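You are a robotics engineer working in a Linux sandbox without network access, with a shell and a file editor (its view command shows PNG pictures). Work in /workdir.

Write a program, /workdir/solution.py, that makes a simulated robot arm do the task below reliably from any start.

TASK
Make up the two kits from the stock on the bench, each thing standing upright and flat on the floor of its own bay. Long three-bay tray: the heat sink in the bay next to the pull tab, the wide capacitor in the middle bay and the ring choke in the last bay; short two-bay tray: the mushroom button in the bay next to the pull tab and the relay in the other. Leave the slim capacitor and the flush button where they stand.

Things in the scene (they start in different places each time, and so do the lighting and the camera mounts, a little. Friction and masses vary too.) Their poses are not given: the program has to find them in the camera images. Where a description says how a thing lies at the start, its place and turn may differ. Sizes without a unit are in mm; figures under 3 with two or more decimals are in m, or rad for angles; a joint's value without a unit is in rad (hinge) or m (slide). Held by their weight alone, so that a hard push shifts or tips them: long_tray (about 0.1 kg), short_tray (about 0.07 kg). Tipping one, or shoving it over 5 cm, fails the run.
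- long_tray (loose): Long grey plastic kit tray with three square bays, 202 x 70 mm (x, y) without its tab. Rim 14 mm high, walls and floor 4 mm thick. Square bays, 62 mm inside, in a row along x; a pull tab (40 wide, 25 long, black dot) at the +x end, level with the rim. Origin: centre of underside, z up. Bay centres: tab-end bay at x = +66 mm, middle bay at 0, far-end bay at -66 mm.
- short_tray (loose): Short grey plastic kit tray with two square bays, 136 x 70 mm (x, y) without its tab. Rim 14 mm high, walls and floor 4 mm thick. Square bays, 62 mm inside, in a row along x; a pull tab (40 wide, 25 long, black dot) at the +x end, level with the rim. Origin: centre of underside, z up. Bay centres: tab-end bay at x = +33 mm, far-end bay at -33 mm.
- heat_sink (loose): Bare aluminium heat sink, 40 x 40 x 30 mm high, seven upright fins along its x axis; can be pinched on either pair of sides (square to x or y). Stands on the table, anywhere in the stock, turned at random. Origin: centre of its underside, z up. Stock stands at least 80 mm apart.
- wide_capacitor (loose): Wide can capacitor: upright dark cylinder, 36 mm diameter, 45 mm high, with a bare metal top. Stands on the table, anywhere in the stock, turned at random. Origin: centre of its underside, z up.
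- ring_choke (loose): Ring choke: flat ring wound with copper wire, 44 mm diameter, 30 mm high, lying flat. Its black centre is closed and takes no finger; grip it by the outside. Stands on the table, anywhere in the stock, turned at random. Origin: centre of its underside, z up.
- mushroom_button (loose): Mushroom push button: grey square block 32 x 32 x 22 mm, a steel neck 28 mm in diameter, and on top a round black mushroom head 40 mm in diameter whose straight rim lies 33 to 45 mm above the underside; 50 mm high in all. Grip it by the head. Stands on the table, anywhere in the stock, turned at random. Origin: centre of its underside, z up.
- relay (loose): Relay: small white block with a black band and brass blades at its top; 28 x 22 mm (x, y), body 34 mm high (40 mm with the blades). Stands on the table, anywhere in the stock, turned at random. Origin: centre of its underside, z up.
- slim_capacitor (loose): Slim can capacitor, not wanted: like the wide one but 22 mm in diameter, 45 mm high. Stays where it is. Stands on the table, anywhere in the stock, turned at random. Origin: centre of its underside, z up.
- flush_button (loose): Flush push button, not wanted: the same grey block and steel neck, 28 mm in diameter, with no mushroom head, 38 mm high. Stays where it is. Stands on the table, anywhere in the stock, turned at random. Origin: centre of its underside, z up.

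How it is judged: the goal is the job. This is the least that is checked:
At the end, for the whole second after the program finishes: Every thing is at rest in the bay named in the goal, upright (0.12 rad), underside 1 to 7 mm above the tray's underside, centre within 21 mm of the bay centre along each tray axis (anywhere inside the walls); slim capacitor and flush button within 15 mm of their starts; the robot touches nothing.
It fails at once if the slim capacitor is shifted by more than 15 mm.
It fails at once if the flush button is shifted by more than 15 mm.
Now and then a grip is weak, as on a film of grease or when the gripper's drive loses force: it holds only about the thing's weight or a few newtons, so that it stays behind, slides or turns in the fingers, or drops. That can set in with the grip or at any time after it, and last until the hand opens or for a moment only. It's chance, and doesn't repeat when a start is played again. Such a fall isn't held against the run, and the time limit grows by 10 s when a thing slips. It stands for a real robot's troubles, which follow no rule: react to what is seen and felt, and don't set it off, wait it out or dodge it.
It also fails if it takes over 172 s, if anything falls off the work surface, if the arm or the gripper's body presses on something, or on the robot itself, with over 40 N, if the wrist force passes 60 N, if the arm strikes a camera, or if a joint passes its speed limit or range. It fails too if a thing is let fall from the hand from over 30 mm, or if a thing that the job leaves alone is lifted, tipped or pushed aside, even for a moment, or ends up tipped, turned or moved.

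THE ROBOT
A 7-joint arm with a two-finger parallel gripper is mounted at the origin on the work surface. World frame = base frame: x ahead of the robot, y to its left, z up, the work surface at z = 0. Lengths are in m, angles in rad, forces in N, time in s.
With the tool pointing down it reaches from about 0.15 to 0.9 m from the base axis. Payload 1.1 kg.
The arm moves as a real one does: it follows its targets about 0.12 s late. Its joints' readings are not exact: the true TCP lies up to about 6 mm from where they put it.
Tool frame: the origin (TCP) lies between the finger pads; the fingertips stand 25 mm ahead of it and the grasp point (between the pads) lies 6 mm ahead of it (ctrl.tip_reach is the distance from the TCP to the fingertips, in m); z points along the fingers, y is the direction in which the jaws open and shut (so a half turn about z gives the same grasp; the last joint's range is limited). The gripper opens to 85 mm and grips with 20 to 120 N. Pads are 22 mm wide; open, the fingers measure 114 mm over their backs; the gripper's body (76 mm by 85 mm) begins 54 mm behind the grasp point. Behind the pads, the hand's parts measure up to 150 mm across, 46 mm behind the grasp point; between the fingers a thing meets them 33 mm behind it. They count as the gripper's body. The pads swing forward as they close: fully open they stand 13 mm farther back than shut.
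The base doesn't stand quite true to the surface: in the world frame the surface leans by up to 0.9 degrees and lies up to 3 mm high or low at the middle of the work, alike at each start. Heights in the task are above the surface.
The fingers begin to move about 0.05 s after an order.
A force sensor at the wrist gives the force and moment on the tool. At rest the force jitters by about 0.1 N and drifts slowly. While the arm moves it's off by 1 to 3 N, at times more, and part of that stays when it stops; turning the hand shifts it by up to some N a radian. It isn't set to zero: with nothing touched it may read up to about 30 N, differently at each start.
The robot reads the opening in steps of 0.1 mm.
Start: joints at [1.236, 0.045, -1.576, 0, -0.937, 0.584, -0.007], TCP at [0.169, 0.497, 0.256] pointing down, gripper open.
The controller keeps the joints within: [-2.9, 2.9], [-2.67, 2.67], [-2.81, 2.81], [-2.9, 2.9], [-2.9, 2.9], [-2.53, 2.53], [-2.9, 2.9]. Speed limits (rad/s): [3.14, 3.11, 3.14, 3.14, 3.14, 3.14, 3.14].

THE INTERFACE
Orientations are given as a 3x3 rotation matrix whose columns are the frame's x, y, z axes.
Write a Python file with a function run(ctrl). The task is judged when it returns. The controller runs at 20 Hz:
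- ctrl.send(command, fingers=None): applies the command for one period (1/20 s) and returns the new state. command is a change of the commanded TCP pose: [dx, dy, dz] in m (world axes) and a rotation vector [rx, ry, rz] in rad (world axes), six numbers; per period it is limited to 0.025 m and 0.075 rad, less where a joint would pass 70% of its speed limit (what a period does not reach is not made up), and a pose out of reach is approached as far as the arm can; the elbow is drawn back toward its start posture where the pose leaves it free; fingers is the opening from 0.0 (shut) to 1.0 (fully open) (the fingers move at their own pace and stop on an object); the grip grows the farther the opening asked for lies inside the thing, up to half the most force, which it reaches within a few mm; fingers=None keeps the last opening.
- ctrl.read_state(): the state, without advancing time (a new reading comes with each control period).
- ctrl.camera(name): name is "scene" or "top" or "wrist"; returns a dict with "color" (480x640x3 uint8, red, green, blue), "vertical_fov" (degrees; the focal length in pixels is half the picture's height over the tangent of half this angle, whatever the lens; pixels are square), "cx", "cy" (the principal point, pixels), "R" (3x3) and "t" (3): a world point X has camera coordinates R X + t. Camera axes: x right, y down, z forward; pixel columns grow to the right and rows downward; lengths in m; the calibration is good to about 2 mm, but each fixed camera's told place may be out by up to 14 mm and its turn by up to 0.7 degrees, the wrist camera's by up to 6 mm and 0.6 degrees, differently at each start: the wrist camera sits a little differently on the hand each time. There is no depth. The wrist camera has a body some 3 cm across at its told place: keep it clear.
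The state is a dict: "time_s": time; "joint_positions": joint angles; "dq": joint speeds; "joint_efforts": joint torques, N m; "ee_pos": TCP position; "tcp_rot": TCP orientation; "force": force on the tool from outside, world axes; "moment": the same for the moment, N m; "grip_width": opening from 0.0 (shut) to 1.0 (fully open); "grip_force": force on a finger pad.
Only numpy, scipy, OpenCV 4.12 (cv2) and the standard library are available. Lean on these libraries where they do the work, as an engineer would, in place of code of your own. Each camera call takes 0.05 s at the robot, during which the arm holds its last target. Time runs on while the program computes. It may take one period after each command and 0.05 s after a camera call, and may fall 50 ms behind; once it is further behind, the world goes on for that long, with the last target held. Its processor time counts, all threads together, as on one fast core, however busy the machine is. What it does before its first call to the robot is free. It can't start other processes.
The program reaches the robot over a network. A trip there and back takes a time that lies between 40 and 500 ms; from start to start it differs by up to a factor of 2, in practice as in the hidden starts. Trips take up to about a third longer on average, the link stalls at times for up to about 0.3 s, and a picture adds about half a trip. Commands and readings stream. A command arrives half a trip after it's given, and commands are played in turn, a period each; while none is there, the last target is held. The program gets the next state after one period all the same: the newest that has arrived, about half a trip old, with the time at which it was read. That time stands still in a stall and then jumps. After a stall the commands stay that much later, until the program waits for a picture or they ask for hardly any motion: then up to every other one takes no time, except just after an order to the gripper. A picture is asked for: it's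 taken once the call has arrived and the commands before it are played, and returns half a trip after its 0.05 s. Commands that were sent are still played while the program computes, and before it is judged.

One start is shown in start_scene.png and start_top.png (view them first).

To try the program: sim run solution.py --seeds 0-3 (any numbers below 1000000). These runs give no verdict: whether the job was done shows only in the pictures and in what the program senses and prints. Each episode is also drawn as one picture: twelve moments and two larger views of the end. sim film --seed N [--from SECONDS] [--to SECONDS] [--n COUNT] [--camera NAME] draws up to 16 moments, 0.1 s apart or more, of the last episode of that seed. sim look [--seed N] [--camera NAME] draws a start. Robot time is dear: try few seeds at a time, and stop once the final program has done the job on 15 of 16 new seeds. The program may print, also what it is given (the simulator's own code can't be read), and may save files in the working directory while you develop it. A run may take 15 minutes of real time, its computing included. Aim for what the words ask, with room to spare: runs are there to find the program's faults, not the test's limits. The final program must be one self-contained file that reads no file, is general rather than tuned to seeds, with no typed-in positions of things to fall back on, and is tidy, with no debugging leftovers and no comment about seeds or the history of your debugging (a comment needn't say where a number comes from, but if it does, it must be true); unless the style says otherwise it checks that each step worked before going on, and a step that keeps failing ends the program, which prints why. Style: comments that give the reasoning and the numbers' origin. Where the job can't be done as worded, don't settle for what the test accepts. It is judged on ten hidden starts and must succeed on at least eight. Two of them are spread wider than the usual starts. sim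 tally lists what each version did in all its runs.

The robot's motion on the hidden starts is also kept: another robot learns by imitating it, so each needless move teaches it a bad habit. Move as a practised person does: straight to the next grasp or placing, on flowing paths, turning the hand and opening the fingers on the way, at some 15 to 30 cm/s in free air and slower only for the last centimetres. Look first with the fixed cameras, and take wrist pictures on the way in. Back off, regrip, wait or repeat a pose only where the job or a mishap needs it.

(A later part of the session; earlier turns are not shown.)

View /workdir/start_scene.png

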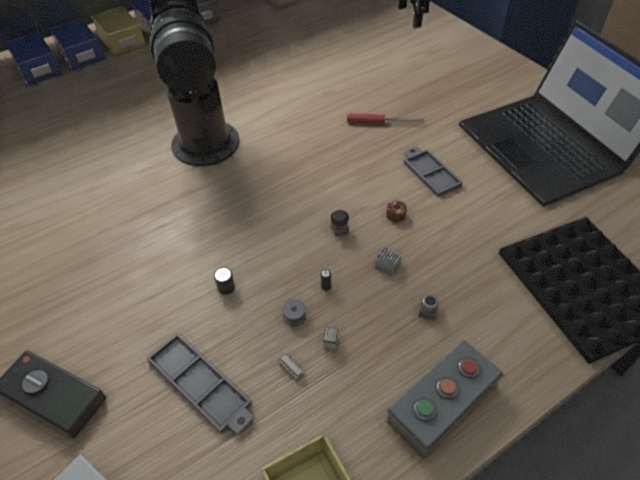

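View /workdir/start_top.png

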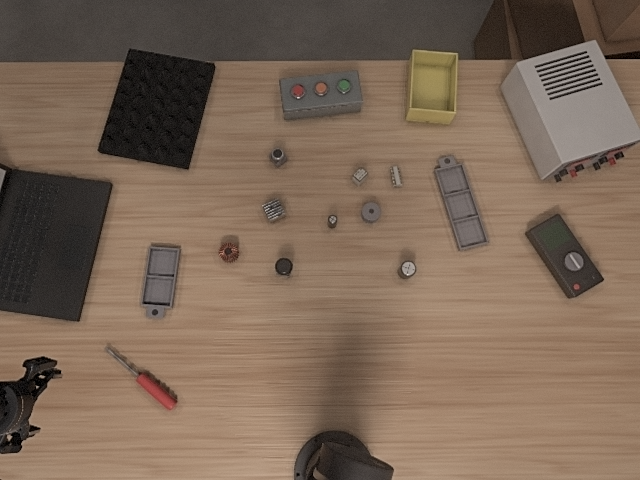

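```bash
cd /workdir && cat build.py && python3 build.py && wc -l src/*.py && cat src/a_head.py src/b_things.py src/c_view.py
```

```bash
cd /workdir && cat src/d_survey.py src/e_arm.py
```

```bash
cd /workdir && cat src/f_task.py
```

```text
import sys
s=''.join(open('src/'+f).read() for f in ('a_head.py','b_things.py','c_view.py','d_survey.py','e_arm.py'))
s=s.replace('#LOOKS\n',open('src/looks.txt').read()+'\n')
open('core.py','w').write(s)
import os
if os.path.exists('src/f_task.py'):
    open('solution.py','w').write(s+open('src/f_task.py').read())
   46 src/a_head.py
  199 src/b_things.py
    4 src/b_tmp.py
  254 src/c_view.py
  108 src/d_survey.py
  125 src/e_arm.py
  465 src/f_task.py
 1201 total
"""Make up two kits from loose stock with a parallel gripper.

The overhead camera names every item and places it to within a centimetre or
two.  The wrist camera, calibrated against the finger pads, then measures each
item just before it is gripped and each bay just before it is filled.  Further
pictures, taken while the fingers work and the arm stands anyway, check the
grip and the placing.  Lengths are in metres, angles in radians.
"""
from dataclasses import dataclass, field, replace
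from functools import cache
from itertools import permutations

import cv2
import numpy as np
from scipy import ndimage
from scipy.optimize import least_squares, linear_sum_assignment
from scipy.spatial.transform import Rotation

cv2.setNumThreads(1)  # All threads' time counts, so more of them gain nothing.


class Failure(Exception):
    """A step that cannot be completed; the message says why."""


def turn(yaw):
    return Rotation.from_euler("z", yaw).as_matrix()


def wrap(angle, period=2 * np.pi):
    return (angle + period / 2) % period - period / 2


def disc(diameter):
    return cv2.getStructuringElement(cv2.MORPH_ELLIPSE, (diameter, diameter))


def blur(image, sigma):
    return cv2.GaussianBlur(image, (0, 0), sigma)


def sample(image, pixels):
    """Interpolated values at a 2-D array of (column, row) positions."""
    return cv2.remap(image, pixels.astype(np.float32), None, cv2.INTER_LINEAR,
                     borderMode=cv2.BORDER_REPLICATE)


# ------------------------------------------------------------------ outlines
# An outline is an array of rows (x, y, nx, ny, cue, z): points on a thing's
# edges, their outward normals, what sets the inside off from the outside, and
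# their heights above the outline's plane.  Points below the plane are on the
# thing's foot, and show only from their own side.

ANY, GREY, COPPER, DARK = range(4)
CUE_WEIGHTS = np.float32([(0, 0, 0), (1, 0, 0), (0, 3, 0), (0, 0, -0.6)])  # on a View's three maps


def circle(radius, cue=GREY, count=40):
    angles = np.linspace(0, 2 * np.pi, count, endpoint=False)
    normals = np.c_[np.cos(angles), np.sin(angles)]
    return np.c_[radius * normals, normals, np.full(count, cue), np.zeros(count)]


def rectangle(length, width, x=0.0, z=0.0, cue=GREY, pitch=0.003):
    rows = []
    for sign in (-1, 1):
        rows += [(x + u, sign * width / 2, 0, sign, cue, z)
                 for u in np.linspace(-0.44, 0.44, round(length / pitch)) * length]
        rows += [(x + sign * length / 2, u, sign, 0, cue, z)
                 for u in np.linspace(-0.44, 0.44, round(width / pitch)) * width]
    return np.array(rows)


def block(length, width, height, cue=GREY):
    """A box by its top and its foot; the foot keeps the top from being fitted to a side."""
    return np.vstack([rectangle(length, width, cue=cue), rectangle(length, width, z=-height, cue=ANY)])


def roller(length, diameter, x=0.0, cue=DARK):
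    """A lying cylinder: its sides in the plane of its axis, its ends arching over it."""
    rows = rectangle(length, diameter, x, cue=cue)
    rows[:, 5] = np.sqrt((diameter / 2) ** 2 - rows[:, 1] ** 2)
    return rows


# ----------------------------------------------------- the gripper and the job

MAX_OPENING, PAD_WIDTH = 0.085, 0.022
FINGER = 0.0145  # thickness: the fingers measure 114 mm over their backs at 85 mm
BAY_PITCH, BAY_SIZE, TRAY_WIDTH, RIM, FLOOR = 0.066, 0.062, 0.070, 0.014, 0.004
TRAY_BAYS = {"long tray": 3, "short tray": 2}
# Where each thing goes: the tray, and the bay counted from the pull tab.
KITS = {"heat sink": ("long tray", 0), "wide capacitor": ("long tray", 1), "ring choke": ("long tray", 2),
        "mushroom button": ("short tray", 0), "relay": ("short tray", 1)}


def bench(xy):
    """Height of the work surface, which leans the same way at every start.

    The plane is fitted to twelve touches with the fingertips, all within 0.1 mm of it.
    """
    return 0.0019 - 0.0107 * xy[0] + 0.0022 * xy[1]


def tip_reach(opening):
    """How far the fingertips stand ahead of the TCP: 25 mm shut, 13 mm less fully open.

    In between, the pads are taken to swing on an arc of 57 mm radius.
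    """
    def rise(w):
        return np.sqrt(0.057 ** 2 - (w / 2 - 0.005) ** 2)
    return 0.025 - 0.013 * (rise(0) - rise(opening)) / (rise(0) - rise(MAX_OPENING))


def tray_outline(bays):
    length = bays * BAY_PITCH + 0.004
    body = rectangle(length, TRAY_WIDTH, pitch=0.006)
    under_tab = (body[:, 2] > 0) & (np.abs(body[:, 1]) < 0.022)
    tab = rectangle(0.025, 0.040, x=length / 2 + 0.0125, pitch=0.004)
    insides = [rectangle(BAY_SIZE, BAY_SIZE, x=BAY_PITCH * (i - (bays - 1) / 2), cue=ANY, pitch=0.008)
               for i in range(bays)]
    return np.vstack([body[~under_tab], tab[tab[:, 2] >= 0], *insides])


def finned_block():
    """The heat sink: across the fins, its top has an edge only where one of the seven ends."""
    rows = block(0.040, 0.040, 0.030)
    ends = (rows[:, 2] != 0) & (rows[:, 5] == 0)
    rows[ends, 1] = np.round(rows[ends, 1] / 0.0063) * 0.0063
    return rows


def lying_button():
    """The mushroom button on its side: head, neck and the block's upper face."""
    head, neck = roller(0.013, 0.040, x=0.0005), roller(0.016, 0.029, x=-0.0015)
    base = rectangle(0.022, 0.032, x=-0.028, z=0.013)
    base[base[:, 2] > 0, 4] = ANY  # grey against the steel neck
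    return np.vstack([head[head[:, 2] >= 0], neck[neck[:, 2] < 0], base])


@dataclass(eq=False)
class Kind:
    """A kind of thing in one way of resting."""
    size: tuple  # length and width, or the diameter twice
    height: float
    face: float  # height of the outline that is looked for
    period: float = 0.0  # turn after which it looks the same; 0 for a round thing
    grip: float = 0.0  # height of the fingertips above its underside when it is held
    marked: bool = None  # whether the face shows fine lines: fins, blades, a cross, a grain
    foot: float = 0.0  # only if it has fallen over: from its origin to the side to be stood on
    handicap: float = 0.0  # taken off its score, to even out the ways of resting
    outline: np.ndarray = None

    def __post_init__(self):
        self.radius = (np.hypot(*self.size) if self.period else self.size[0]) / 2
        self.yaws = np.arange(0, self.period, 0.1) if self.period else [0.0]
        if self.outline is None:
            self.outline = block(*self.size, self.face) if self.period else circle(self.size[0] / 2)


# The choke's outside is ragged, so it is found by its black centre, where the copper ends inward.
CORE = circle(0.0085, COPPER) * [1, 1, -1, -1, 1, 1]

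# The fingertips stay at least 13 mm up, which puts them above a tray's rim at
# the placing, and on the mushroom button above its block.  The spool and the
# terminal strip are not in the task's list; their sizes are read off pictures.
KINDS = {
    "heat sink": Kind((0.040, 0.040), 0.030, 0.030, np.pi, grip=0.013, marked=True, outline=finned_block()),
    "wide capacitor": Kind((0.036, 0.036), 0.045, 0.045, grip=0.018, marked=True),
    "ring choke": Kind((0.044, 0.044), 0.030, 0.029, grip=0.013, marked=False, outline=CORE),
    "mushroom button": Kind((0.040, 0.040), 0.050, 0.043, grip=0.028, outline=circle(0.020, DARK)),
    "relay": Kind((0.028, 0.022), 0.040, 0.034, np.pi, grip=0.014, marked=True),
    "slim capacitor": Kind((0.022, 0.022), 0.045, 0.045),
    "flush button": Kind((0.045, 0.045), 0.038, 0.038),  # over the block's corners
    "spool": Kind((0.046, 0.046), 0.035, 0.030),
    "terminal strip": Kind((0.052, 0.052), 0.030, 0.020),
}

# The relay's top shows either white or black.
BLACK_RELAY = replace(KINDS["relay"], outline=block(0.028, 0.022, 0.034, DARK))

# The ways a fallen thing can rest: on its side with its own axis along x or,
# where the size is that of the standing thing, upside down.  The mushroom
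# button's origin is put in its head, where it is gripped.
FALLEN = {
    "heat sink": [
        Kind((0.030, 0.040), 0.040, 0.040, np.pi, grip=0.016, foot=0.015),
        Kind((0.040, 0.040), 0.030, 0.030, np.pi / 2, grip=0.013, foot=0.020, marked=False, handicap=0.12)],
    "wide capacitor": [
        Kind((0.045, 0.036), 0.036, 0.018, np.pi, grip=0.011, foot=0.0225, handicap=0.03,
             outline=roller(0.045, 0.036)),
        Kind((0.036, 0.036), 0.045, 0.045, grip=0.018, foot=0.018, marked=False, handicap=0.12)],
    "ring choke": [
        Kind((0.030, 0.044), 0.044, 0.022, np.pi, grip=0.013, foot=0.015, handicap=0.06,
             outline=roller(0.030, 0.044, cue=COPPER)),
        Kind((0.044, 0.044), 0.030, 0.029, grip=0.013, foot=0.022, marked=True, handicap=0.2, outline=CORE)],
    "mushroom button": [
        Kind((0.050, 0.040), 0.040, 0.020, 2 * np.pi, grip=0.011, foot=0.039, handicap=-0.06,
             outline=lying_button())],
    "relay": [
        Kind((0.034, 0.028), 0.022, 0.022, np.pi, grip=0.011, foot=0.017, marked=False, handicap=0.06),
        Kind((0.034, 0.022), 0.028, 0.028, np.pi, grip=0.012, foot=0.017, marked=False, handicap=0.06)],
}

#LOOKS
def standing(name):
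    return [KINDS[name], BLACK_RELAY] if name == "relay" else [KINDS[name]]


@dataclass(eq=False)
class Thing:
    name: str
    kind: Kind
    xy: np.ndarray
    yaw: float
    base: float = 0.0  # height above the bench of what it stands on
    disturbed: bool = False  # it has slipped or been knocked, so may lie or lean
    mistaken: list = field(default_factory=list)  # ways of resting that a grip has not borne out

    @property
    def face(self):
        return np.r_[self.xy, bench(self.xy) + self.base + self.kind.face]


@dataclass(eq=False)
class Tray:
    name: str
    bays: int
    xy: np.ndarray
    yaw: float

    def bay(self, index):
        return self.xy + turn(self.yaw)[:2, 0] * BAY_PITCH * ((self.bays - 1) / 2 - index)

    def corners(self):
        half = np.array([self.bays * BAY_PITCH + 0.004, TRAY_WIDTH]) / 2
        xy = self.xy + [(-1, -1), (-1, 1), (1, -1), (1, 1)] * half @ turn(self.yaw)[:2, :2].T
        return np.c_[xy, np.full(4, bench(self.xy) + RIM)]

    def local(self, xy):
        return (xy - self.xy) @ turn(self.yaw)[:2, :2]

    def covers(self, xy, margin):
        return np.all(np.abs(self.local(xy)) < np.array([self.bays * BAY_PITCH, TRAY_WIDTH]) / 2 + margin)


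# ------------------------------------------------------------------ pictures

class View:
    """A picture with its camera, as three maps relative to the bare bench.

    grey:  0 on wood, lit or shaded, and near 1 on colourless upward faces
           (side faces are lit by the bench and take on its colour);
    red:   positive on copper;
    light: log brightness.
    Ratios to the nearby wood make the maps independent of the lighting.
    """

    def __init__(self, shot, mount=np.eye(4)):
        self.rgb = shot["color"]
        self.R = mount[:3, :3] @ shot["R"]
        self.t = mount[:3, :3] @ shot["t"] + mount[:3, 3]
        self.eye = -self.R.T @ self.t
        h, w = self.rgb.shape[:2]
        f = h / 2 / np.tan(np.radians(shot["vertical_fov"]) / 2)
        self.K = np.array([[f, 0, shot["cx"]], [0, f, shot["cy"]], [0, 0, 1]])

        log = cv2.log(self.rgb.astype(np.float32) + 6)  # + 6 calms the noise in blacks
        small = cv2.resize(log, (w // 8, h // 8), interpolation=cv2.INTER_AREA)
        warm, red = small[..., 0] - small[..., 2], small[..., 0] - small[..., 1]
        wood = (warm > 0.2) & (red > 0.02) & (red < 0.7 * warm) & (small[..., 1] > 4.1)
        if wood.sum() < 50:
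            raise Failure("the bench is not in the picture")
        wood &= warm > 0.65 * np.median(warm[wood])
        typical = np.median(small[wood], axis=0)
        wood = cv2.erode(wood.astype(np.float32), np.ones((2, 2)))
        bench = ((blur(small * wood[..., None], 3) + 0.01 * typical)
                 / (blur(wood, 3)[..., None] + 0.01))
        bench = cv2.resize(bench, (w, h))
        r, g, b = cv2.split(log - bench)
        self.maps = cv2.merge([(b - r) / (bench[..., 0] - bench[..., 2]), r - g, (r + g + b) / 3])
        self.brightness = log[..., 1].copy()
        self.clear = np.ones((h, w), np.float32)  # 0 where something blocks the view
        self.wooden = np.ones((h, w), np.float32)  # 0 where the background is a tray

    def project(self, points):
        p = (points @ self.R.T + self.t) @ self.K.T
        return p[..., :2] / np.maximum(p[..., 2:], 1e-3)

    def erase(self, mask, corners):
        """Zero a mask where the convex body with these corners appears."""
        pixels = self.project(corners).clip(-5000, 5000).astype(np.int32)
        cv2.fillConvexPoly(mask, cv2.convexHull(pixels), 0)

    def block(self, foot, kind):
        """Ignore the part of the picture taken up by a thing whose underside is at foot."""
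        ring = circle(kind.radius + 0.002, count=12)[:, :2]
        self.erase(self.clear, np.vstack([np.c_[ring, np.full(12, z)] for z in (0, kind.height)]) + foot)

    def plan(self, image, corner, z, shape, step):
        """The image as a map of the level plane z: rows along x, columns along y."""
        H = self.R @ np.array([[0, step, corner[0]], [step, 0, corner[1]], [0, 0, z]])
        H[:, 2] += self.t
        return cv2.warpPerspective(image, self.K @ H, shape[::-1],
                                   flags=cv2.INTER_LINEAR | cv2.WARP_INVERSE_MAP)

    def patch(self, centre, a, b):
        """Log brightness, in 0.5 mm cells, over the rectangle centre +- a +- b."""
        u, v = (np.linspace(-1, 1, int(np.linalg.norm(half) / 0.00025)) for half in (a, b))
        return sample(self.brightness, self.project(centre + u[:, None, None] * a + v[:, None] * b))

    def slide(self, point, z):
        """The point at height z that is seen in the same direction."""
        return self.eye + (point - self.eye) * (z - self.eye[2]) / (point[2] - self.eye[2])


def is_marked(patch):
    """Whether a face shows thin dark lines; the stock's tops measure over 0.25, plain faces under 0.14."""
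    return bool(np.percentile(cv2.morphologyEx(blur(patch, 0.8), cv2.MORPH_BLACKHAT, disc(9)), 95) > 0.17)


def is_streaked(view, centre):
    """Whether a small level face has a grain, as the choke's underside has and its top has not.

    The ripple across the strongest direction is compared with that across the
    others: in practice pictures tops measured up to 2.0, undersides from 3.9.
    """
    ripples = []
    for angle in np.arange(0, np.pi, 0.07):
        profile = view.patch(centre, *(turn(angle)[:, :2] * [0.005, 0.0045]).T).mean(axis=1)
        ripples.append((profile - ndimage.gaussian_filter1d(profile, 2)).std())
    return bool(max(ripples) > 2.8 * np.median(ripples))


def peak_offsets(response, offsets):
    """Per row, the interpolated position of the largest response."""
    k = response[:, 1:-1].argmax(axis=1) + 1
    a, b, c = (response[np.arange(len(k)), k + i] for i in (-1, 0, 1))
    shift = (0.5 * (a - c) / np.minimum(a - 2 * b + c, -1e-6)).clip(-0.5, 0.5)
    return offsets[k] + shift * (offsets[1] - offsets[0])


def calibrate_wrist(shot, state):
    """Correction (4x4, camera frame) to the wrist camera's told pose.

    The fully open pads stand at known places in the tool frame and show dark
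    against the bench, so the camera is moved until their edges fit.
    """
    # The visible corner lies 2 mm back and 1.3 mm in from the pad's nominal one
    # (measured from the trays' apparent size and from views from opposite sides).
    tip, gap, half = tip_reach(MAX_OPENING) - 0.002, MAX_OPENING / 2, PAD_WIDTH / 2 - 0.0013
    points, along, inward = [], [], []
    for side in (-1, 1):
        for u in np.linspace(0, 1, 8):  # Each edge stops short of the rounded corners.
            points += [(0.006 - 0.012 * u, side * gap, tip),
                       (half, side * (gap + 0.001 + 0.004 * u), tip)]
            along += [(1, 0, 0), (0, 1, 0)]
            inward += [(0, side, 0), (-1, 0, 0)]
    view, tool = View(shot), state["tcp_rot"]
    world = np.array(points) @ tool.T + state["ee_pos"]
    told = view.project(world)
    normal = (view.project(world + 1e-3 * np.array(along) @ tool.T) - told) @ [[0, 1], [-1, 0]]
    normal /= np.linalg.norm(normal, axis=1, keepdims=True)
    into = view.project(world + 1e-3 * np.array(inward) @ tool.T) - told
    normal *= np.sign((normal * into).sum(axis=1))[:, None]
    light = blur(view.rgb.astype(np.float32).mean(axis=2), 0.8)

    def darkening(pixels):
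        n = normal[:, None]
        return sample(light, pixels - n) - sample(light, pixels + n)

    # 6 mm and 0.6 degrees of error come to about 25 pixels at the pads.
    shifts = np.mgrid[-28:29, -28:29].reshape(2, -1).T
    votes = np.tanh(darkening(told[:, None] + shifts) / 30).reshape(2, -1, len(shifts)).sum(axis=1)
    pixels = told + np.repeat(shifts[votes.argmax(axis=1)], len(told) // 2, axis=0)

    def mount(x):
        M = np.eye(4)
        M[:3, :3], M[:3, 3] = Rotation.from_rotvec(x[3:]).as_matrix(), x[:3]
        return M

    def predict(x):
        M = mount(x)
        p = ((world @ view.R.T + view.t) @ M[:3, :3].T + M[:3, 3]) @ view.K.T
        return p[:, :2] / p[:, 2:]

    x, spread = np.zeros(6), np.array([0.004] * 3 + [0.005] * 3)
    for reach in (3, 2):
        offsets = np.arange(-reach, reach + 0.1, 0.5)
        found = peak_offsets(darkening(pixels[:, None] + offsets[:, None] * normal[:, None]), offsets)
        seen = pixels + found[:, None] * normal
        fit = least_squares(lambda x: np.r_[((predict(x) - seen) * normal).sum(axis=1), x / spread],
                            x, loss="soft_l1", x_scale=spread)
        x, pixels = fit.x, predict(fit.x)
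    if np.median(np.abs(fit.fun[:-6])) > 1.5:
        return None
    return mount(x)


# ----------------------------------------------------------- fitting outlines

def placed(outline, yaw):
    R = turn(yaw)[:2, :2]
    return outline[:, :2] @ R.T, outline[:, 2:4] @ R.T


def facing(view, outline, centre, yaw):
    """The outline without the part of its foot that the thing itself hides."""
    points, normals = placed(outline, yaw)
    toward = ((view.eye[:2] - centre[:2] - points) * normals).sum(axis=1)
    return outline[(outline[:, 5] >= 0) | (toward > 0.01)]


def edge_strength(d_light, d_cue, cued):
    """Evidence, up to 1, for an edge from the outward changes of brightness and of the cue.

    Brightness may change either way; where there is a cue, it must end as well.
    """
    light = np.tanh(np.abs(d_light) / 0.2)
    return cued * 0.5 * (light + np.tanh(-d_cue / 0.15)) + (1 - cued) * 0.75 * light


@dataclass
class Match:
    centre: np.ndarray  # of the outline, in the world
    yaw: float
    score: float  # mean edge strength
    visible: float = 1.0  # share of the outline that the score is taken from


def search(view, outline, centre, reach, yaws, step=0.001):
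    """Try an outline at every place within reach of centre and at every yaw."""
    r = int(reach / step)
    half = r + int((np.hypot(*outline[:, :2].T) + 2 * np.abs(outline[:, 5])).max() / step) + 3
    where = (centre[:2] - half * step, centre[2], (2 * half + 1,) * 2, step)
    d_x, d_y = np.gradient(2 * blur(view.plan(view.maps, *where), 0.7), axis=(0, 1))
    clear = cv2.erode(view.plan(view.clear, *where), disc(5))
    cued = {ANY: 0, GREY: view.plan(view.wooden, *where), COPPER: 1, DARK: 1}  # Grey does not show on grey.

    @cache
    def response(sector, cue):
        """Edge strength for one of 16 directions; hidden cells count a little, as unknown."""
        c, s = np.float32([np.cos(sector * np.pi / 8), np.sin(sector * np.pi / 8)])
        change = c * d_x + s * d_y
        return edge_strength(change[..., 2], change @ CUE_WEIGHTS[cue], cued[cue]) * clear + 0.25 * (1 - clear)

    best = Match(centre, 0.0, -np.inf)
    beyond = np.hypot(*np.mgrid[-r:r + 1, -r:r + 1]) > r
    for yaw in yaws:
        rows = facing(view, outline, centre, yaw)
        points, normals = placed(rows, yaw)
        # Points above the plane appear on it farther from the camera.
        points += rows[:, 5:] * ((centre[:2] + points - view.eye[:2])
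                                 / (view.eye[2] - centre[2] - rows[:, 5:])).clip(-1.4, 1.4)
        starts = np.rint(points / step).astype(int) + half - r
        sectors = np.rint(np.arctan2(normals[:, 1], normals[:, 0]) * 8 / np.pi).astype(int) % 16
        total = np.zeros((2 * r + 1,) * 2, np.float32)
        for (i, j), sector, cue in zip(starts, sectors, rows[:, 4].astype(int)):
            total += response(sector, cue)[i:i + 2 * r + 1, j:j + 2 * r + 1]
        total[beyond] = -np.inf
        i, j = np.unravel_index(total.argmax(), total.shape)
        if total[i, j] / len(rows) > best.score:
            best = Match(centre + [(i - r) * step, (j - r) * step, 0], yaw, total[i, j] / len(rows))
    return best


def refine(view, outline, match):
    """Fit a found outline's place and yaw to the picture's edges."""
    centre, yaw = match.centre.copy(), match.yaw
    outline = facing(view, outline, centre, yaw)
    maps, cues = blur(view.maps, 0.8), outline[:, 4].astype(int)
    for reach in (0.003, 0.002, 0.0015):
        points, normals = placed(outline, yaw)
        offsets = np.linspace(-reach, reach, 21)
        outward = np.c_[normals, np.zeros(len(normals))][:, None]
        probes = (centre + np.c_[points, outline[:, 5]])[:, None] + offsets[:, None] * outward
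        change = (sample(maps, view.project(probes + 0.0006 * outward))
                  - sample(maps, view.project(probes - 0.0006 * outward)))
        d_light, d_cue = change[..., 2], (change * CUE_WEIGHTS[cues, None]).sum(axis=2)
        pixels = view.project(probes[:, 10:11])
        cued = np.where(cues[:, None] == GREY, sample(view.wooden, pixels), cues[:, None] != ANY)
        # Unsaturated here, so that the peak marks the steepest part of the edge.
        found = peak_offsets(np.abs(d_light) - cued * d_cue, offsets)
        strength = edge_strength(d_light, d_cue, cued).max(axis=1)
        inside = np.all((pixels[:, 0] > 4) & (pixels[:, 0] < np.array(view.clear.shape[::-1]) - 5), axis=1)
        visible = inside & (sample(view.clear, pixels)[:, 0] > 0.99)
        if visible.sum() < 8:
            return Match(centre, yaw, 0.0, 0.0)
        J = np.c_[normals, points[:, 0] * normals[:, 1] - points[:, 1] * normals[:, 0]]
        dx = np.zeros(3)
        for _ in range(4):  # Reweighting drops points that caught another edge.
            w = visible * strength.clip(0.05) / np.hypot(1, (J @ dx - found) / 0.0006)
            # The three extra rows hold still whatever the edges leave free, such as a circle's yaw.
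            dx = np.linalg.lstsq(np.r_[J * w[:, None], np.diag([0.03, 0.03, 0.002])],
                                 np.r_[found * w, np.zeros(3)], rcond=None)[0]
        centre[:2] += dx[:2]
        yaw += dx[2]
    return Match(centre, yaw, strength[visible].mean(), visible.mean())
```

```text

# -------------------------------------------------------------------- survey

# The part of the bench that is mapped: its corner, size in cells, and cell size.
MAP_CORNER, MAP_SHAPE, MAP_STEP = np.array([0.14, -0.6]), (360, 600), 0.002
STOCK_HEIGHT = 0.035  # the stock's tops lie within 15 mm of this plane


def describe(maps, cell):
    """The features of LOOKS for the item centred on a cell of a 2 mm plan."""
    grey, red, light = cv2.split(cv2.getRectSubPix(maps, (41, 41), (cell[1], cell[0])))
    xy = np.mgrid[-20:21, -20:21].reshape(2, -1) * 2.0
    radius = np.hypot(*xy).reshape(41, 41)

    def ring(image, inner, outer):
        return image[(radius >= inner) & (radius < outer)].mean()

    face = (((grey - 0.25) / 0.5).clip(0, 1) * (radius < 30)).ravel()
    area = face.sum() + 3
    small, large = np.linalg.eigvalsh((xy * face) @ xy.T / area + 4 * np.eye(2))
    rough = np.abs(light - blur(light, 1.5))
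    return np.array([4 * np.sqrt(area / np.pi), 0.5 * np.log(large / small), ring(red, 8, 20),
                     ring(light, 0, 6), ring(light, 6, 10), ring(light, 10, 15), ring(light, 16, 20),
                     ring(rough, 0, 7), ring(rough, 8, 15),
                     ring(grey, 14, 20) / max(ring(grey, 0, 12), 0.2)])


def misfit(name, features):
    """Negative log likelihood, heavy-tailed so that glare on one feature does not decide."""
    return min((3 * np.log1p(((features - mean) / spread) ** 2 / 5) + np.log(spread)).sum()
               for mean, spread in np.array(LOOKS[name]))


def solid_mask(maps):
    """Cells of a plan that are too grey, red or dark to be bench or shadow."""
    grey, red, light = cv2.split(blur(maps, 0.8))
    mask = ((grey > 0.3) | (red > 0.14) | (light < -0.65)).astype(np.uint8)
    return ndimage.binary_fill_holes(cv2.morphologyEx(mask, cv2.MORPH_CLOSE, disc(3))).astype(np.uint8)


def small_items(view):
    """(centre, features) of everything of the stock's size that stands free on the bench."""
    maps = view.plan(view.maps, MAP_CORNER, STOCK_HEIGHT, MAP_SHAPE, MAP_STEP)
    solid = solid_mask(maps)
    large = cv2.morphologyEx(solid, cv2.MORPH_OPEN, disc(29))  # 58 mm: wider than any stock
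    distance = cv2.distanceTransform(1 - large, cv2.DIST_L2, 3)
    maps[(distance < 3) | ((distance < 10) & (solid > 0))] = 0
    grey, red, light = cv2.split(blur(maps, 0.8))
    rough = blur(np.abs(maps[..., 2] - blur(maps[..., 2], 1.5)), 1)
    unlike = grey.clip(0, 1) + (4 * red).clip(0, 1) + (-light - 0.3).clip(0, 0.4) + (3 * rough).clip(0, 0.4)
    response = blur(unlike, 4.5) - blur(unlike, 12)
    peaks = (response == ndimage.maximum_filter(response, 31)) & (response > 0.12) & (distance > 10)
    face = (grey - 0.3).clip(0, 0.4) + 3 * (red - 0.1).clip(0, 0.15) + 0.1 * (unlike - 0.3).clip(0, 1)
    items = []
    for cell in np.argwhere(peaks).astype(float):
        for _ in range(3):
            patch = cv2.getRectSubPix(face, (29, 29), (cell[1], cell[0])) * disc(29)
            cell += np.array(ndimage.center_of_mass(patch + 1e-4)) - 14
        items.append((np.r_[MAP_CORNER + cell * MAP_STEP, STOCK_HEIGHT], describe(maps, cell)))
    return items


def outlying(point):
    """A cost that grows outside the clear middle of the bench, toward the tools around it."""
    return max(0.28 - point[0], point[0] - 0.73, abs(point[1]) - 0.33, 0) / 0.003


def find_stock(view):
    """Name the items all together: there is exactly one of each kind."""
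    items = small_items(view)
    if len(items) < len(KINDS):
        raise Failure(f"only {len(items)} items are to be seen in the stock")
    cost = np.array([[misfit(name, features) + outlying(centre) for centre, features in items]
                     for name in KINDS])
    stock = {}
    for name, j in zip(KINDS, linear_sum_assignment(cost)[1]):
        kind = KINDS[name]
        centre, yaw = view.slide(items[j][0], kind.face), 0.0
        if kind.period:
            match = max((search(view, k.outline, centre, 0.005, k.yaws) for k in standing(name)),
                        key=lambda m: m.score)
            centre, yaw = match.centre, match.yaw
        stock[name] = Thing(name, kind, centre[:2], yaw)
    return stock


def find_trays(view):
    """Fit each tray's outline, tab included, to every large patch of about its size."""
    maps = view.plan(view.maps, MAP_CORNER, RIM, MAP_SHAPE, MAP_STEP)
    large = cv2.morphologyEx(solid_mask(maps), cv2.MORPH_OPEN, disc(29))
    patches = [cv2.minAreaRect(c) for c in cv2.findContours(large, cv2.RETR_EXTERNAL, cv2.CHAIN_APPROX_NONE)[0]]
    trays = {}
    for name, bays in TRAY_BAYS.items():
        outline, matches = tray_outline(bays), []
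        for (column, row), (a, b), angle in patches:
            length, width = max(a, b) * MAP_STEP, min(a, b) * MAP_STEP
            if -0.02 < length - bays * BAY_PITCH < 0.06 and width < 0.11:
                centre = np.r_[MAP_CORNER + np.array([row, column]) * MAP_STEP, RIM]
                yaw = np.radians((90 if a > b else 0) - angle)
                yaws = [yaw + end + d for end in (0, np.pi) for d in np.linspace(-0.12, 0.12, 9)]
                matches.append(search(view, outline, centre, 0.024, yaws, step=MAP_STEP))
        best = max(matches, key=lambda m: m.score, default=None)
        if best is None or best.score < 0.35:
            raise Failure(f"the {name} is not to be seen")
        best = refine(view, outline, best)
        trays[name] = Tray(name, bays, best.centre[:2], best.yaw)
    return trays


# -------------------------------------------------------------------- motion
# A pose is (x, y, z, yaw, tilt) of the TCP.  At zero tilt the fingers point
# down; tilt turns the hand about the jaws' axis.  The camera is on the +x side.

PERIOD = 0.05
SPEED, ACCELERATION = 0.26, 0.6
NEAR, NEAR_SPEED = 0.012, 0.06  # the stretch next to a grip or a placing is slow
# Angles count as lengths on this lever, which holds turns to 1.3 rad/s,
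# under the controller's 1.5 rad/s.
LEVER = np.array([1, 1, 1, 0.215, 0.215])


def orientation(pose):
    return Rotation.from_euler("ZY", pose[3:]).as_matrix() @ np.diag([1.0, -1.0, -1.0])


def trajectory(corners, gentle):
    """Poses, one a period, along a path through the corners with these rounded off.

    gentle says whether the path's start and its end are to be slow.
    """
    corners = [c for c, before in zip(corners, [np.inf, *corners]) if np.abs(c - before).max() > 1e-5]
    if len(corners) < 2:
        return []
    p = np.array(corners) * LEVER
    u = np.linspace(0, 1, 30)[:, None]
    path = [p[:1]]
    for i in range(1, len(p) - 1):
        ends = []
        for j in (i - 1, i + 1):  # A leg between two corners is shared by their curves.
            share = 0.9 if j in (0, len(p) - 1) else 0.5
            ends.append(p[i] + (p[j] - p[i]) * min(share, 0.06 / np.linalg.norm(p[j] - p[i])))
        path.append((1 - u) ** 2 * ends[0] + 2 * u * (1 - u) * p[i] + u ** 2 * ends[1])
    path = np.vstack(path + [p[-1:]])
    steps = np.diff(path, axis=0)
    arc = np.r_[0, np.cumsum(np.maximum(np.linalg.norm(steps[:, :3], axis=1),
                                        np.linalg.norm(steps[:, 3:], axis=1)))]
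    s, ds = np.linspace(0, arc[-1], int(arc[-1] / 0.001) + 5, retstep=True)
    path = np.stack([np.interp(s, arc, column) for column in path.T], axis=1)
    bend = np.linalg.norm(np.gradient(np.gradient(path[:, :3], ds, axis=0), ds, axis=0), axis=1)
    v = np.minimum(SPEED, np.sqrt(1.5 * ACCELERATION / (bend + 1e-6)))
    near = (gentle[0] & (s < NEAR)) | (gentle[1] & (s > arc[-1] - NEAR))
    v[near] = v[near].clip(0, NEAR_SPEED)
    v[0] = v[-1] = 0
    v = np.sqrt((v ** 2 + 2 * ACCELERATION * np.abs(s[:, None] - s)).min(axis=1))
    t = np.r_[0, np.cumsum(2 * ds / (v[1:] + v[:-1]))]
    ticks = np.linspace(0, t[-1], int(np.ceil(t[-1] / PERIOD)) + 1)[1:]
    return list(np.stack([np.interp(ticks, t, column) for column in path.T], axis=1) / LEVER)


class Arm:
    """Streams paths to the controller and keeps count of the commanded pose."""

    def __init__(self, ctrl):
        self.ctrl, self.state = ctrl, ctrl.read_state()
        R = self.state["tcp_rot"]
        self.pose = np.r_[self.state["ee_pos"], np.arctan2(R[1, 0], R[0, 0]), 0.0]
        self.forces = []  # on the pads, one reading a period
        self.last_held_at = self.state["ee_pos"]
        self.calibrate()

    @property
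    def opening(self):
        return self.state["grip_width"] * MAX_OPENING

    def step(self, pose, opening=None):
        rotation = Rotation.from_matrix(orientation(pose) @ orientation(self.pose).T).as_rotvec()
        fingers = None if opening is None else float(np.clip(opening / MAX_OPENING, 0, 1))
        self.state = self.ctrl.send(np.r_[pose[:3] - self.pose[:3], rotation], fingers)
        self.pose = np.array(pose)
        self.forces.append(self.state["grip_force"])
        if self.state["grip_force"] > 0.3:
            self.last_held_at = self.state["ee_pos"]

    def move(self, corners, opening=None, gentle=(False, False), stop=None):
        """Follow a path; returns False if stop() cut it short.

        The fingers go to their new opening on the way, once the hand is up and clear.
        """
        poses = trajectory([self.pose, *corners], gentle)
        clear = max(pose[2] for pose in [self.pose, *poses]) - 0.015
        for i, pose in enumerate(poses):
            self.step(pose, opening if pose[2] > clear else None)
            if stop and stop():
                if poses[i + 1:]:  # Brake over three periods.
                    ahead = poses[i + 1] - pose
                    for share in (0.75, 0.5, 0.25):
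                        self.step(self.pose + share * ahead)
                return False
        return True

    def hold(self, seconds, opening=None):
        for _ in range(round(seconds / PERIOD)):
            self.step(self.pose, opening)

    def look(self):
        """A wrist picture with the fingers marked as blocking it."""
        view = View(self.ctrl.camera("wrist"), self.mount)
        self.state = self.ctrl.read_state()
        view.tool, view.tcp = self.tool_in(view)
        half, tip = self.opening / 2 - 0.001, tip_reach(self.opening) + 0.001
        for side in (-1, 1):
            for x, inner, outer, front, back in [(0.013, half, half + 0.017, tip, tip - 0.04),
                                                 (0.021, half, half + 0.025, tip - 0.034, -0.06),
                                                 (0.021, 0.01, 0.08, tip - 0.055, -0.07)]:
                box = [(i, side * j, k) for i in (-x, x) for j in (inner, outer) for k in (front, back)]
                view.erase(view.clear, np.array(box) @ view.tool.T + view.tcp)
        return view

    def calibrate(self):
        """Find where the wrist camera sits on the hand; the arm must be at rest and open."""
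        shot = self.ctrl.camera("wrist")
        self.state = self.ctrl.read_state()
        self.mount = calibrate_wrist(shot, self.state)
        if self.mount is None:
            raise Failure("the fingers are not to be seen in the wrist picture")
        view = View(shot, self.mount)
        self.tool_in_camera = view.R @ self.state["tcp_rot"], view.R @ self.state["ee_pos"] + view.t

    def tool_in(self, view):
        """The hand's orientation and TCP at the moment the picture was taken."""
        R, p = self.tool_in_camera
        return view.R.T @ R, view.R.T @ (p - view.t)
```

```text

# ---------------------------------------------------------------------- task

PLAY = 0.016  # the jaws open this much wider than the thing: 8 mm a side
SQUEEZE = 0.008  # asking for this much less than the thing's width gives the full force
FIRM = 45  # N; a sound grip reads about 60
LOOK_HEIGHT = 0.070  # of the fingertips over the bench: 16 mm above the tallest thing in a tray
MAX_TWIST = 2.2  # of the hand against the arm's heading; the last joint ends at 2.9
SEEN = 0.5  # edge strength that counts as finding a thing; true outlines score 0.6 to 1
TRIES = 8  # for each thing; a look after a slip and a quarter turn count as one each


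class Mishap(Exception):
    """The thing in work is not where it should be, but may be found again near xy."""

    def __init__(self, what, xy):
        super().__init__(what)
        self.xy = np.array(xy[:2])


def width_across(thing, yaw):
    """The thing's width between the jaws of a hand turned to yaw."""
    return thing.kind.size[1] if abs(np.cos(yaw - thing.yaw)) > 0.7 else thing.kind.size[0]


def hand_yaws(xy, yaw, spacing):
    """Yaws at whole spacings from the given one that the wrist can take at xy."""
    heading = np.arctan2(xy[1], xy[0])
    yaws = heading + wrap(yaw - heading + np.arange(0, 2 * np.pi - 1e-6, spacing))
    return yaws[np.abs(yaws - heading) < MAX_TWIST]


def distance_to_leg(point, a, b):
    u = np.clip((point - a) @ (b - a) / max((b - a) @ (b - a), 1e-9), 0, 1)
    return np.linalg.norm(a + u * (b - a) - point)


def distance_to_box(points, half_size):
    return np.linalg.norm((np.abs(points) - half_size).clip(0), axis=1)


def picture_shift(before, after, top):
    """How many pixels a held thing's top has moved up in the picture, and how well it matches.

    The camera rides on the hand, so a firmly held thing does not move at all.
    Edges are compared since the shading changes from place to place, and a
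    shift must fit clearly better than none: along fins, any shift fits fairly.
    """
    (c0, r0), (c1, r1) = top.min(axis=0).astype(int) + [6, -4], top.max(axis=0).astype(int) + [-6, 4]

    def edges(view):
        light = blur(np.log(view.rgb.mean(axis=2, dtype=np.float32) + 10), 1)
        return np.pad(np.tanh(np.hypot(*np.gradient(light)) / 0.05), ((0, 60), (0, 0)))

    fit = cv2.matchTemplate(edges(after)[r0 - 45:r1 + 15, c0 - 8:c1 + 8], edges(before)[r0:r1, c0:c1],
                            cv2.TM_CCOEFF_NORMED).max(axis=1)
    still = fit[43:48].max()
    return (45 - fit.argmax(), fit.max()) if fit.max() > still + 0.15 else (0, still)


def top_end(thing, view):
    """+1 if a lying thing, just gripped, has its top end on the camera's side, else -1."""
    kind = thing.kind
    centre = np.r_[thing.xy, bench(thing.xy) + thing.base + kind.height / 2]
    ahead, across = (view.tool[:, :2] * kind.size / 2).T
    up = np.array([0, 0, kind.height / 2])
    if thing.name in ("wide capacitor", "heat sink"):  # Their undersides are plain.
        return 1 if is_marked(view.patch(centre + ahead, 0.6 * up, 0.6 * across)) else -1
    if thing.name == "relay":  # The black band is the darkest stripe across its upper side.
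        stripes = np.median(view.patch(centre + up, ahead, 0.5 * across), axis=1)
        return 1 if stripes.argmin() > len(stripes) / 2 else -1
    # The mushroom button's outline has told its direction.  For the choke it is
    # a guess, which the next look corrects if it leaves the choke upside down.
    return 1 if turn(thing.yaw)[:, 0] @ ahead > 0 else -1


class Job:
    def __init__(self, ctrl):
        overhead = View(ctrl.camera("top"))
        self.things, self.trays = find_stock(overhead), find_trays(overhead)
        self.arm = Arm(ctrl)
        self.parked = self.arm.pose.copy()  # out of the overhead camera's way
        self.survey_error = None  # of the overhead camera; known after the first wrist picture
        self.width = 0.0  # of the thing last gripped
        self.eased = 0.0  # the opening that holds it lightly

    # -------------------------------------------------------------- planning

    def goal(self, thing):
        name, index = KITS[thing.name]
        return self.trays[name], self.trays[name].bay(index)

    def others(self, thing):
        return [other for other in self.things.values() if other is not thing]

    def order(self):
        """The order of work with the least travel."""
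        def travel(things):
            stops = [self.arm.pose[:2]] + [xy for t in things for xy in (t.xy, self.goal(t)[1])]
            return np.linalg.norm(np.diff(stops, axis=0), axis=1).sum()
        return list(min(permutations(self.things[name] for name in KITS), key=travel))

    def obstacles(self, thing, with_trays):
        """Rows (x, y, radius) for the other things and, if wanted, points on the trays' rims."""
        rows = [(*other.xy, other.kind.radius) for other in self.others(thing)]
        for tray in self.trays.values() if with_trays else ():
            rows += [(*p, 0) for p in placed(tray_outline(tray.bays), tray.yaw)[0] + tray.xy]
        return np.array(rows)

    def choose_yaws(self, thing, reluctance=1):
        """Yaws for gripping and placing: room for the fingers first, then little turning.

        reluctance weighs a turn before the grip against one after it.
        """
        def crowding(obstacles, xy, yaw, width):
            # The fingers' links, which tall neighbours reach, are 36 mm wide and stand 5 mm proud.
            gaps = distance_to_box((obstacles[:, :2] - xy) @ turn(yaw)[:2, :2],
                                   [0.018, (width + PLAY) / 2 + FINGER + 0.005]) - obstacles[:, 2]
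            return max(0.015 - gaps.min(), 0) / 0.003  # Under 15 mm, each 3 mm is worth a radian.

        kind, (tray, bay) = thing.kind, self.goal(thing)
        if kind.period:  # A lying thing is gripped by its sides only.
            grips = hand_yaws(thing.xy, thing.yaw, np.pi if kind.foot else np.pi / 2)
        else:
            grips = hand_yaws(thing.xy, tray.yaw, np.pi / 12)
        places = hand_yaws(bay, tray.yaw, np.pi / 2)
        # Only at the bench's level do the fingertips reach below the trays' rims.
        near_stock, near_bay = self.obstacles(thing, not thing.base), self.obstacles(thing, False)
        gripping = [crowding(near_stock, thing.xy, y, width_across(thing, y))
                    + reluctance * abs(y - self.arm.pose[3]) for y in grips]
        # Jaws across the tray open away from the other bays.
        placing = [crowding(near_bay, bay, y, kind.size[0]) + abs(np.sin(y - tray.yaw)) for y in places]
        cost = np.add.outer(gripping, placing) + 1.1 * np.abs(np.subtract.outer(grips, places))
        i, j = np.unravel_index(cost.argmin(), cost.shape)
        return grips[i], places[j]

    def free_spot(self, thing):
        """The nearest place and yaw with room to lean the hand 45 degrees either way.

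        The lean goes across the arm's heading: toward the base the wrist nears a singularity.
        """
        obstacles, options = self.obstacles(thing, True), []
        for radius, heading in np.mgrid[0.32:0.67:0.02, -0.6:0.61:0.05].reshape(2, -1).T:
            xy = radius * turn(heading)[:2, 0]
            for yaw in heading + np.array([-1.9, -1.57, -1.25, 1.25, 1.57, 1.9]):
                options.append((np.linalg.norm(xy - thing.xy) + 0.1 * abs(yaw - self.arm.pose[3]), xy, yaw))
        for _, xy, yaw in sorted(options, key=lambda option: option[0]):
            axes = turn(yaw)[:2, :2]
            local = (obstacles[:, :2] - xy) @ axes
            # The leaning hand is low within 100 mm, and 150 mm wide; its camera, out to 170 mm.
            gaps = np.minimum(distance_to_box(local, [0.1, 0.075]),
                              distance_to_box(local - [0.1, 0], [0.07, 0.03])) - obstacles[:, 2]
            if gaps.min() > 0.01 and not any(outlying(xy + d * axes[:, 0]) for d in (-0.1, 0.14)):
                return xy, yaw
        raise Failure(f"there is no room to stand the {thing.name} up")

    # ------------------------------------------------------------- measuring

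    def find(self, thing, view, xy, reach):
        """Set the thing's pose from a wrist picture; returns whether it is within reach of xy."""
        kinds = standing(thing.name)
        if thing.disturbed:
            kinds += FALLEN[thing.name]
            for other in self.others(thing):
                view.block(other.face - [0, 0, other.kind.face], other.kind)
            for tray in self.trays.values():
                view.erase(view.wooden, tray.corners())
        found = []
        for kind in kinds:
            match = search(view, kind.outline, np.r_[xy, bench(xy) + kind.face], reach, kind.yaws)
            # On or beside a tray it is gripped as from the tray's floor, which clears the rim.
            base = FLOOR * any(tray.covers(match.centre[:2], 0.03 * thing.disturbed)
                               for tray in self.trays.values())
            match.centre = view.slide(match.centre, bench(match.centre) + base + kind.face)
            match = refine(view, kind.outline, match)
            score = match.score * min(match.visible / 0.7, 1) - kind.handicap - 0.1 * (kind in thing.mistaken)
            if thing.disturbed and kind.marked is not None:  # Outlines alone confuse a top with other faces.
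                axes = turn(match.yaw)[:, :2] * kind.outline[:, :2].max(axis=0) * 0.7
                face = view.patch(match.centre, *axes.T) * (-1 if kind is BLACK_RELAY else 1)  # bright blades
                marked = is_streaked(view, match.centre) if kind.outline is CORE else is_marked(face)
                score += 0.1 * marked if marked == kind.marked else -0.25
            found.append((score, match, kind, base))
        score, match, kind, base = max(found, key=lambda f: f[0])
        print(f'   {self.arm.state["time_s"]:.1f} find', thing.name, ((match.centre[:2] - xy) * 1e3).round(1), [round(float(f[0]), 2) for f in found], round(match.yaw, 2), base) #DBG
        if score < SEEN - 0.1 * thing.disturbed:  # A fallen thing may lean on something, and fit less well.
            return False
        if self.survey_error is None:
            self.survey_error = match.centre[:2] - thing.xy
            for item in [*self.things.values(), *self.trays.values()]:
                item.xy = item.xy + self.survey_error
        if kind.period == np.pi:  # The outline cannot tell the ends apart, so keep what is known.
            match.yaw = thing.yaw + wrap(match.yaw - thing.yaw, np.pi)
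        thing.xy, thing.yaw, thing.kind, thing.base = match.centre[:2], match.yaw, kind, base
        return True

    def measure_tray(self, tray, view, held, hang):
        """Set the tray's pose from a wrist picture taken with a thing in the hand."""
        view.block(view.tcp - [0, 0, hang], held.kind)
        for other in self.others(held):
            view.block(other.face - [0, 0, other.kind.face], other.kind)
        outline = tray_outline(tray.bays)
        for reach, twist in ((0.025, 0.06), (0.05, 0.3)):  # The wide search is for a tray that was knocked.
            match = search(view, outline, np.r_[tray.xy, bench(tray.xy) + RIM], reach,
                           tray.yaw + np.arange(-twist, twist + 0.01, 0.03))
            match = refine(view, outline, match)
            print(f'   {self.arm.state["time_s"]:.1f} tray', ((match.centre - np.r_[tray.xy, bench(tray.xy) + RIM]) * 1e3).round(1), round(match.yaw - tray.yaw, 3), round(match.score, 2)) #DBG
            if match.score > SEEN:
                tray.xy, tray.yaw = match.centre[:2], match.yaw
                return
        raise Failure(f"the {tray.name} is not where it was")

    def seated(self, thing):
        """Whether a thing just measured stands in its bay, too far from the walls to lean on one."""
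        tray, bay = self.goal(thing)
        kind = thing.kind
        edge = thing.xy + placed(kind.outline if kind.period else circle(kind.radius), thing.yaw)[0]
        return not kind.foot and np.abs(tray.local(edge) - tray.local(bay)).max() < BAY_SIZE / 2 - 0.005

    def empty(self):
        """Whether the thing has left the jaws: they have closed through it, or long felt nothing."""
        arm = self.arm
        closed = arm.opening < self.width - SQUEEZE + 0.002 and arm.state["grip_force"] < 2
        return closed or max(*arm.forces[-8:], arm.state["grip_force"]) < 0.01

    # ----------------------------------------------------------------- steps

    def go_over(self, xy, yaw, opening, height=LOOK_HEIGHT):
        """Take the empty hand up out of the stock and across to xy."""
        arm = self.arm
        goal = np.r_[xy, bench(xy) + height + tip_reach(opening), yaw, 0]
        clear = bench(arm.pose) + LOOK_HEIGHT + 0.03
        if arm.pose[2] < clear - 0.02:
            arm.move([np.r_[arm.pose[:2], clear, arm.pose[3:]], goal], opening, gentle=(True, False))
        else:
            arm.move([goal], opening)

    def approach(self, thing):
        """Bring the open hand over the thing and measure it."""
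        # The overhead camera may be 30 mm out, which takes a higher first look to put right.
        first = self.survey_error is None
        yaw, _ = self.choose_yaws(thing)
        self.go_over(thing.xy, yaw, width_across(thing, yaw) + PLAY, LOOK_HEIGHT + 0.025 * first)
        if not self.find(thing, self.arm.look(), thing.xy, 0.035 if first else 0.026):
            raise Mishap("it is not standing where it was seen", thing.xy)

    def pick(self, thing, yaw):
        """Go down on the thing and grip it; returns the picture of it in the hand."""
        arm, width = self.arm, width_across(thing, yaw)
        pose = np.r_[thing.xy, bench(thing.xy) + thing.base + thing.kind.grip + tip_reach(width), yaw, 0]
        # A small correction blends into the descent; a large one is finished higher up.
        large = np.abs((pose - arm.pose) * LEVER)[[0, 1, 3]].max() > 0.012
        above = np.r_[pose[:2], arm.pose[2] - (0 if large else 0.01), pose[3:]]
        force = arm.state["force"][2]
        if not arm.move([above, pose], width + PLAY, (False, True), lambda: arm.state["force"][2] > force + 10):
            raise Mishap("the fingers met something on the way down", thing.xy)
        return self.grip(thing, width)

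    def grip(self, thing, width):
        """Close on the thing and check the hold; returns the picture of it in the hand."""
        arm, self.width = self.arm, width
        for attempt in range(3):
            if attempt:
                print(f"{thing.name}: the grip is weak ({arm.state['grip_force']:.0f} N), gripping afresh")
                arm.hold(0.25, width + PLAY)
            arm.hold(0.3, width - SQUEEZE)
            view = arm.look()
            print(f'   {arm.state["time_s"]:.1f} grip', round(arm.opening * 1e3, 1), round(arm.state["grip_force"], 1)) #DBG
            # Under full force the pads give, so the opening reads 1 to 3 mm less than the width.
            if not -0.005 < arm.opening - width < 0.003:
                thing.mistaken.append(thing.kind)
                break
            if arm.state["grip_force"] > FIRM:
                self.eased = arm.opening + 0.0007  # about 20 N: the pads give 1 mm for 30 to 45 N
                return view
        message = f"no sound grip: {arm.state['grip_force']:.0f} N at {arm.opening * 1e3:.0f} mm"
        arm.hold(0.25, width + PLAY)
        raise Mishap(message, thing.xy)

    def carry(self, corners, gentle, wary=False):
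        """Move with the thing; returns False if it was stopped by something beneath it.

        A wary move also stops when a grip that went weak is firm again: the
        thing may then hang lower, and would no longer give way on landing.
        """
        arm, force, start = self.arm, self.arm.state["force"][2], len(self.arm.forces)

        def stop():
            caught = wary and min(arm.forces[start:]) < FIRM < arm.forces[-1]
            return self.empty() or caught or arm.state["force"][2] > force + 15

        arrived = arm.move(corners, None, gentle, stop)
        self.check_held()
        return arrived

    def check_held(self):
        while self.arm.state["grip_force"] < 0.01 and not self.empty():
            self.arm.hold(PERIOD)
        if self.empty():
            raise Mishap("it slipped from the fingers", self.arm.last_held_at)

    def transfer(self, thing, hang, xy, yaw, underside):
        """Carry a thing, lifted only as high as those along the way need, to hang over xy."""
        arm = self.arm
        height = 0.042
        for other in self.others(thing):
            gap = distance_to_leg(other.xy, thing.xy, xy) - other.kind.radius
            if gap < 0.06:  # Off to the side, only the fingers pass over it.
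                beside = gap > thing.kind.radius + 0.018
                height = max(height, other.base + other.kind.height + 0.018 - beside * thing.kind.grip)
        for lift in (height + hang, height + hang + 0.03):  # Higher, if it meets something.
            if self.carry([np.r_[arm.pose[:2], bench(arm.pose) + lift, arm.pose[3:]],
                           np.r_[xy, bench(xy) + lift, yaw, 0],
                           np.r_[xy, bench(xy) + underside + hang, yaw, 0]], (True, underside < RIM)):
                return
        raise Failure(f"the {thing.name} ran into something while it was carried")

    def feel_down(self, depth):
        """Lower by up to depth until the thing rests.

        The arm presses up to 13 N harder for each mm it goes on, and stopping
        takes about 0.4 s, so the pace is 6 mm/s and the grip is eased.
        """
        arm = self.arm
        free = arm.state["force"][2]  # The readings lag, so this one is from before any touch.
        lowest = arm.pose[2] - depth
        while arm.pose[2] > lowest and arm.state["force"][2] < free + 3 and not self.empty():
            arm.step(arm.pose - [0, 0, 0.006 * PERIOD, 0, 0], self.eased)

    def place(self, thing, gripped, yaw):
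        """Carry a gripped thing to its bay, set it down; returns whether it plainly stays there."""
        arm, kind = self.arm, thing.kind
        tray, bay = self.goal(thing)
        hang = gripped.tcp[2] - bench(thing.xy) - thing.base  # of the underside below the TCP
        top = gripped.project(np.c_[circle(kind.size[0] / 2)[:, :2], np.zeros(40)] + thing.face)
        look = 0.042  # Here the fingertips are still above any neighbour of the bay.
        start = len(arm.forces)
        self.transfer(thing, hang, bay, yaw, look)
        view = arm.look()
        self.check_held()
        shift, fit = picture_shift(gripped, view, top)
        print(f'   shift {shift} {fit:.2f} F {arm.state["grip_force"]:.1f}') #DBG
        moved = shift != 0 or fit < 0.25 or min(*arm.forces[start:], arm.state["grip_force"]) < FIRM
        if moved:
            print(f"{thing.name}: it may have moved in the fingers")
        self.measure_tray(tray, view, thing, hang)
        bay = self.goal(thing)[1]
        yaw += wrap(tray.yaw - yaw, np.pi / 2)
        floor = np.r_[bay, bench(bay) + FLOOR + hang, yaw, 0]
        above = np.r_[bay, arm.pose[2] - 0.005, yaw, 0]
        if moved or thing.disturbed:
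            # Its underside is in doubt.  A slide of 1 mm shows as about 1.5 pixels.
            doubt = min(max(shift, 0) / 1500 + 0.006, look - FLOOR - 0.006)
            if self.carry([above, floor + [0, 0, doubt, 0, 0]], (False, True)):
                self.feel_down(doubt + 0.012)
        else:
            # The arm settles nearly 1 mm above its target, so this just touches the floor.
            if not self.carry([above, floor - [0, 0, 0.001, 0, 0]], (False, True), wary=True):
                moved = True
                self.feel_down(arm.pose[2] - floor[2] + 0.003)
        arm.hold(0.05)
        arm.hold(0.2, self.width + PLAY)
        released = arm.look()
        shift, fit = picture_shift(view, released, top - [0, shift])
        print(f'   {arm.state["time_s"]:.1f} released shift {shift} {fit:.2f} dz {(released.tcp[2] - floor[2]) * 1e3:.1f}') #DBG
        thing.yaw += yaw - np.arctan2(gripped.tool[1, 0], gripped.tool[0, 0])
        thing.xy, thing.base = bay, FLOOR
        # A thing that stands flat stays just as it was held when the fingers leave it.
        thing.disturbed = moved or fit < 0.3 or abs(shift) > 8 or released.tcp[2] > floor[2] + 0.005
        return not thing.disturbed

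    def stand_up(self, thing, gripped):
        """Give a gripped, fallen thing a quarter turn toward upright at a free spot.

        The hand cannot get level with the bench, so it grips leaning 45 degrees
        over the thing's top end and lets go leaning 45 degrees the other way.
        """
        arm, kind, width = self.arm, thing.kind, self.width
        end = top_end(thing, gripped)
        xy, yaw = self.free_spot(thing)
        self.transfer(thing, gripped.tcp[2] - bench(thing.xy) - thing.base, xy, yaw, 0.007)
        self.feel_down(0.016)
        thing.xy, thing.base = xy, 0.0
        # The hold is 12 mm behind the fingertips.  At 45 degrees the pads' corners reach
        # 16 mm below it, so it must lie 20 mm above the bench, before the turn and after.
        along = max(0.02 - kind.foot, 0)

        def leaning(height, side):
            pose = np.r_[xy + end * along * turn(yaw)[:2, 0], bench(xy) + height, yaw, side * end * np.pi / 4]
            pose[:3] -= orientation(pose)[:, 2] * (tip_reach(width) - 0.012)
            return pose

        arm.hold(0.25, width + PLAY)
        arm.move([leaning(max(kind.height / 2, 0.02), 1)])
        self.grip(thing, width)
        standing = kind.foot + along
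        self.carry([leaning(0.06, 1), leaning(0.06, -1), leaning(standing + 0.006, -1)], (True, True))
        self.feel_down(0.015)
        arm.hold(0.3, width + PLAY)
        if kind.size == KINDS[thing.name].size:  # It was upside down, and now lies on its side.
            thing.kind, thing.yaw = FALLEN[thing.name][0], yaw + (end < 0) * np.pi
        else:
            thing.kind = KINDS[thing.name]
            thing.yaw = yaw + (width != thing.kind.size[1]) * np.pi / 2

    def recover(self, thing, xy):
        """Find a thing again: from above where it was lost, else with the overhead camera."""
        arm = self.arm
        thing.disturbed = True

        def found_near(xy):
            # The camera looks ahead of the fingers, so the hand stands back a little.
            yaw = min(hand_yaws(xy, arm.pose[3], np.pi / 6), key=lambda y: abs(y - arm.pose[3]))
            self.go_over(xy - 0.03 * turn(yaw)[:2, 0], yaw, MAX_OPENING, 0.12)
            return self.find(thing, arm.look(), xy, 0.09)

        if found_near(xy):
            return
        arm.move([self.parked])
        unexplained = [centre[:2] + (0 if self.survey_error is None else self.survey_error)
                       for centre, _ in small_items(View(arm.ctrl.camera("top"))) if outlying(centre) < 15]
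        unexplained = [p for p in unexplained if all(np.linalg.norm(p - o.xy) > 0.03 for o in self.others(thing))]
        if not any(found_near(p) for p in sorted(unexplained, key=lambda p: np.linalg.norm(p - xy))[:3]):
            raise Failure(f"the {thing.name} cannot be found")

    def put_in_bay(self, thing):
        """One try at the whole way from where a thing is to its bay; returns whether it is there."""
        self.approach(thing)
        if self.seated(thing):
            return True
        yaw, place_yaw = self.choose_yaws(thing, reluctance=4)
        gripped = self.pick(thing, yaw)
        if thing.kind.foot:
            print(f"{thing.name}: it has fallen over, turning it up")
            self.stand_up(thing, gripped)
            return False
        return self.place(thing, gripped, place_yaw)

    def run(self):
        to_do, done = self.order(), []
        while to_do:
            thing = to_do.pop(0)
            for _ in range(TRIES):
                try:
                    if self.put_in_bay(thing):
                        break
                except Mishap as mishap:
                    print(f"{thing.name}: {mishap}")
                    self.recover(thing, mishap.xy)
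                    # It may have fallen on things already placed, which are then looked at again.
                    for other in [o for o in done if distance_to_leg(o.xy, mishap.xy, thing.xy) < 0.055]:
                        other.disturbed = True
                        done.remove(other)
                        to_do.append(other)
            else:
                raise Failure(f"the {thing.name} is not in its bay after {TRIES} tries")
            done.append(thing)
        self.go_over(self.arm.pose[:2], self.arm.pose[3], self.width + PLAY)


def run(ctrl):
    try:
        Job(ctrl).run()
        print("Both kits are made up.")
    except Failure as failure:
        print(f"Stopped: {failure}.")
```

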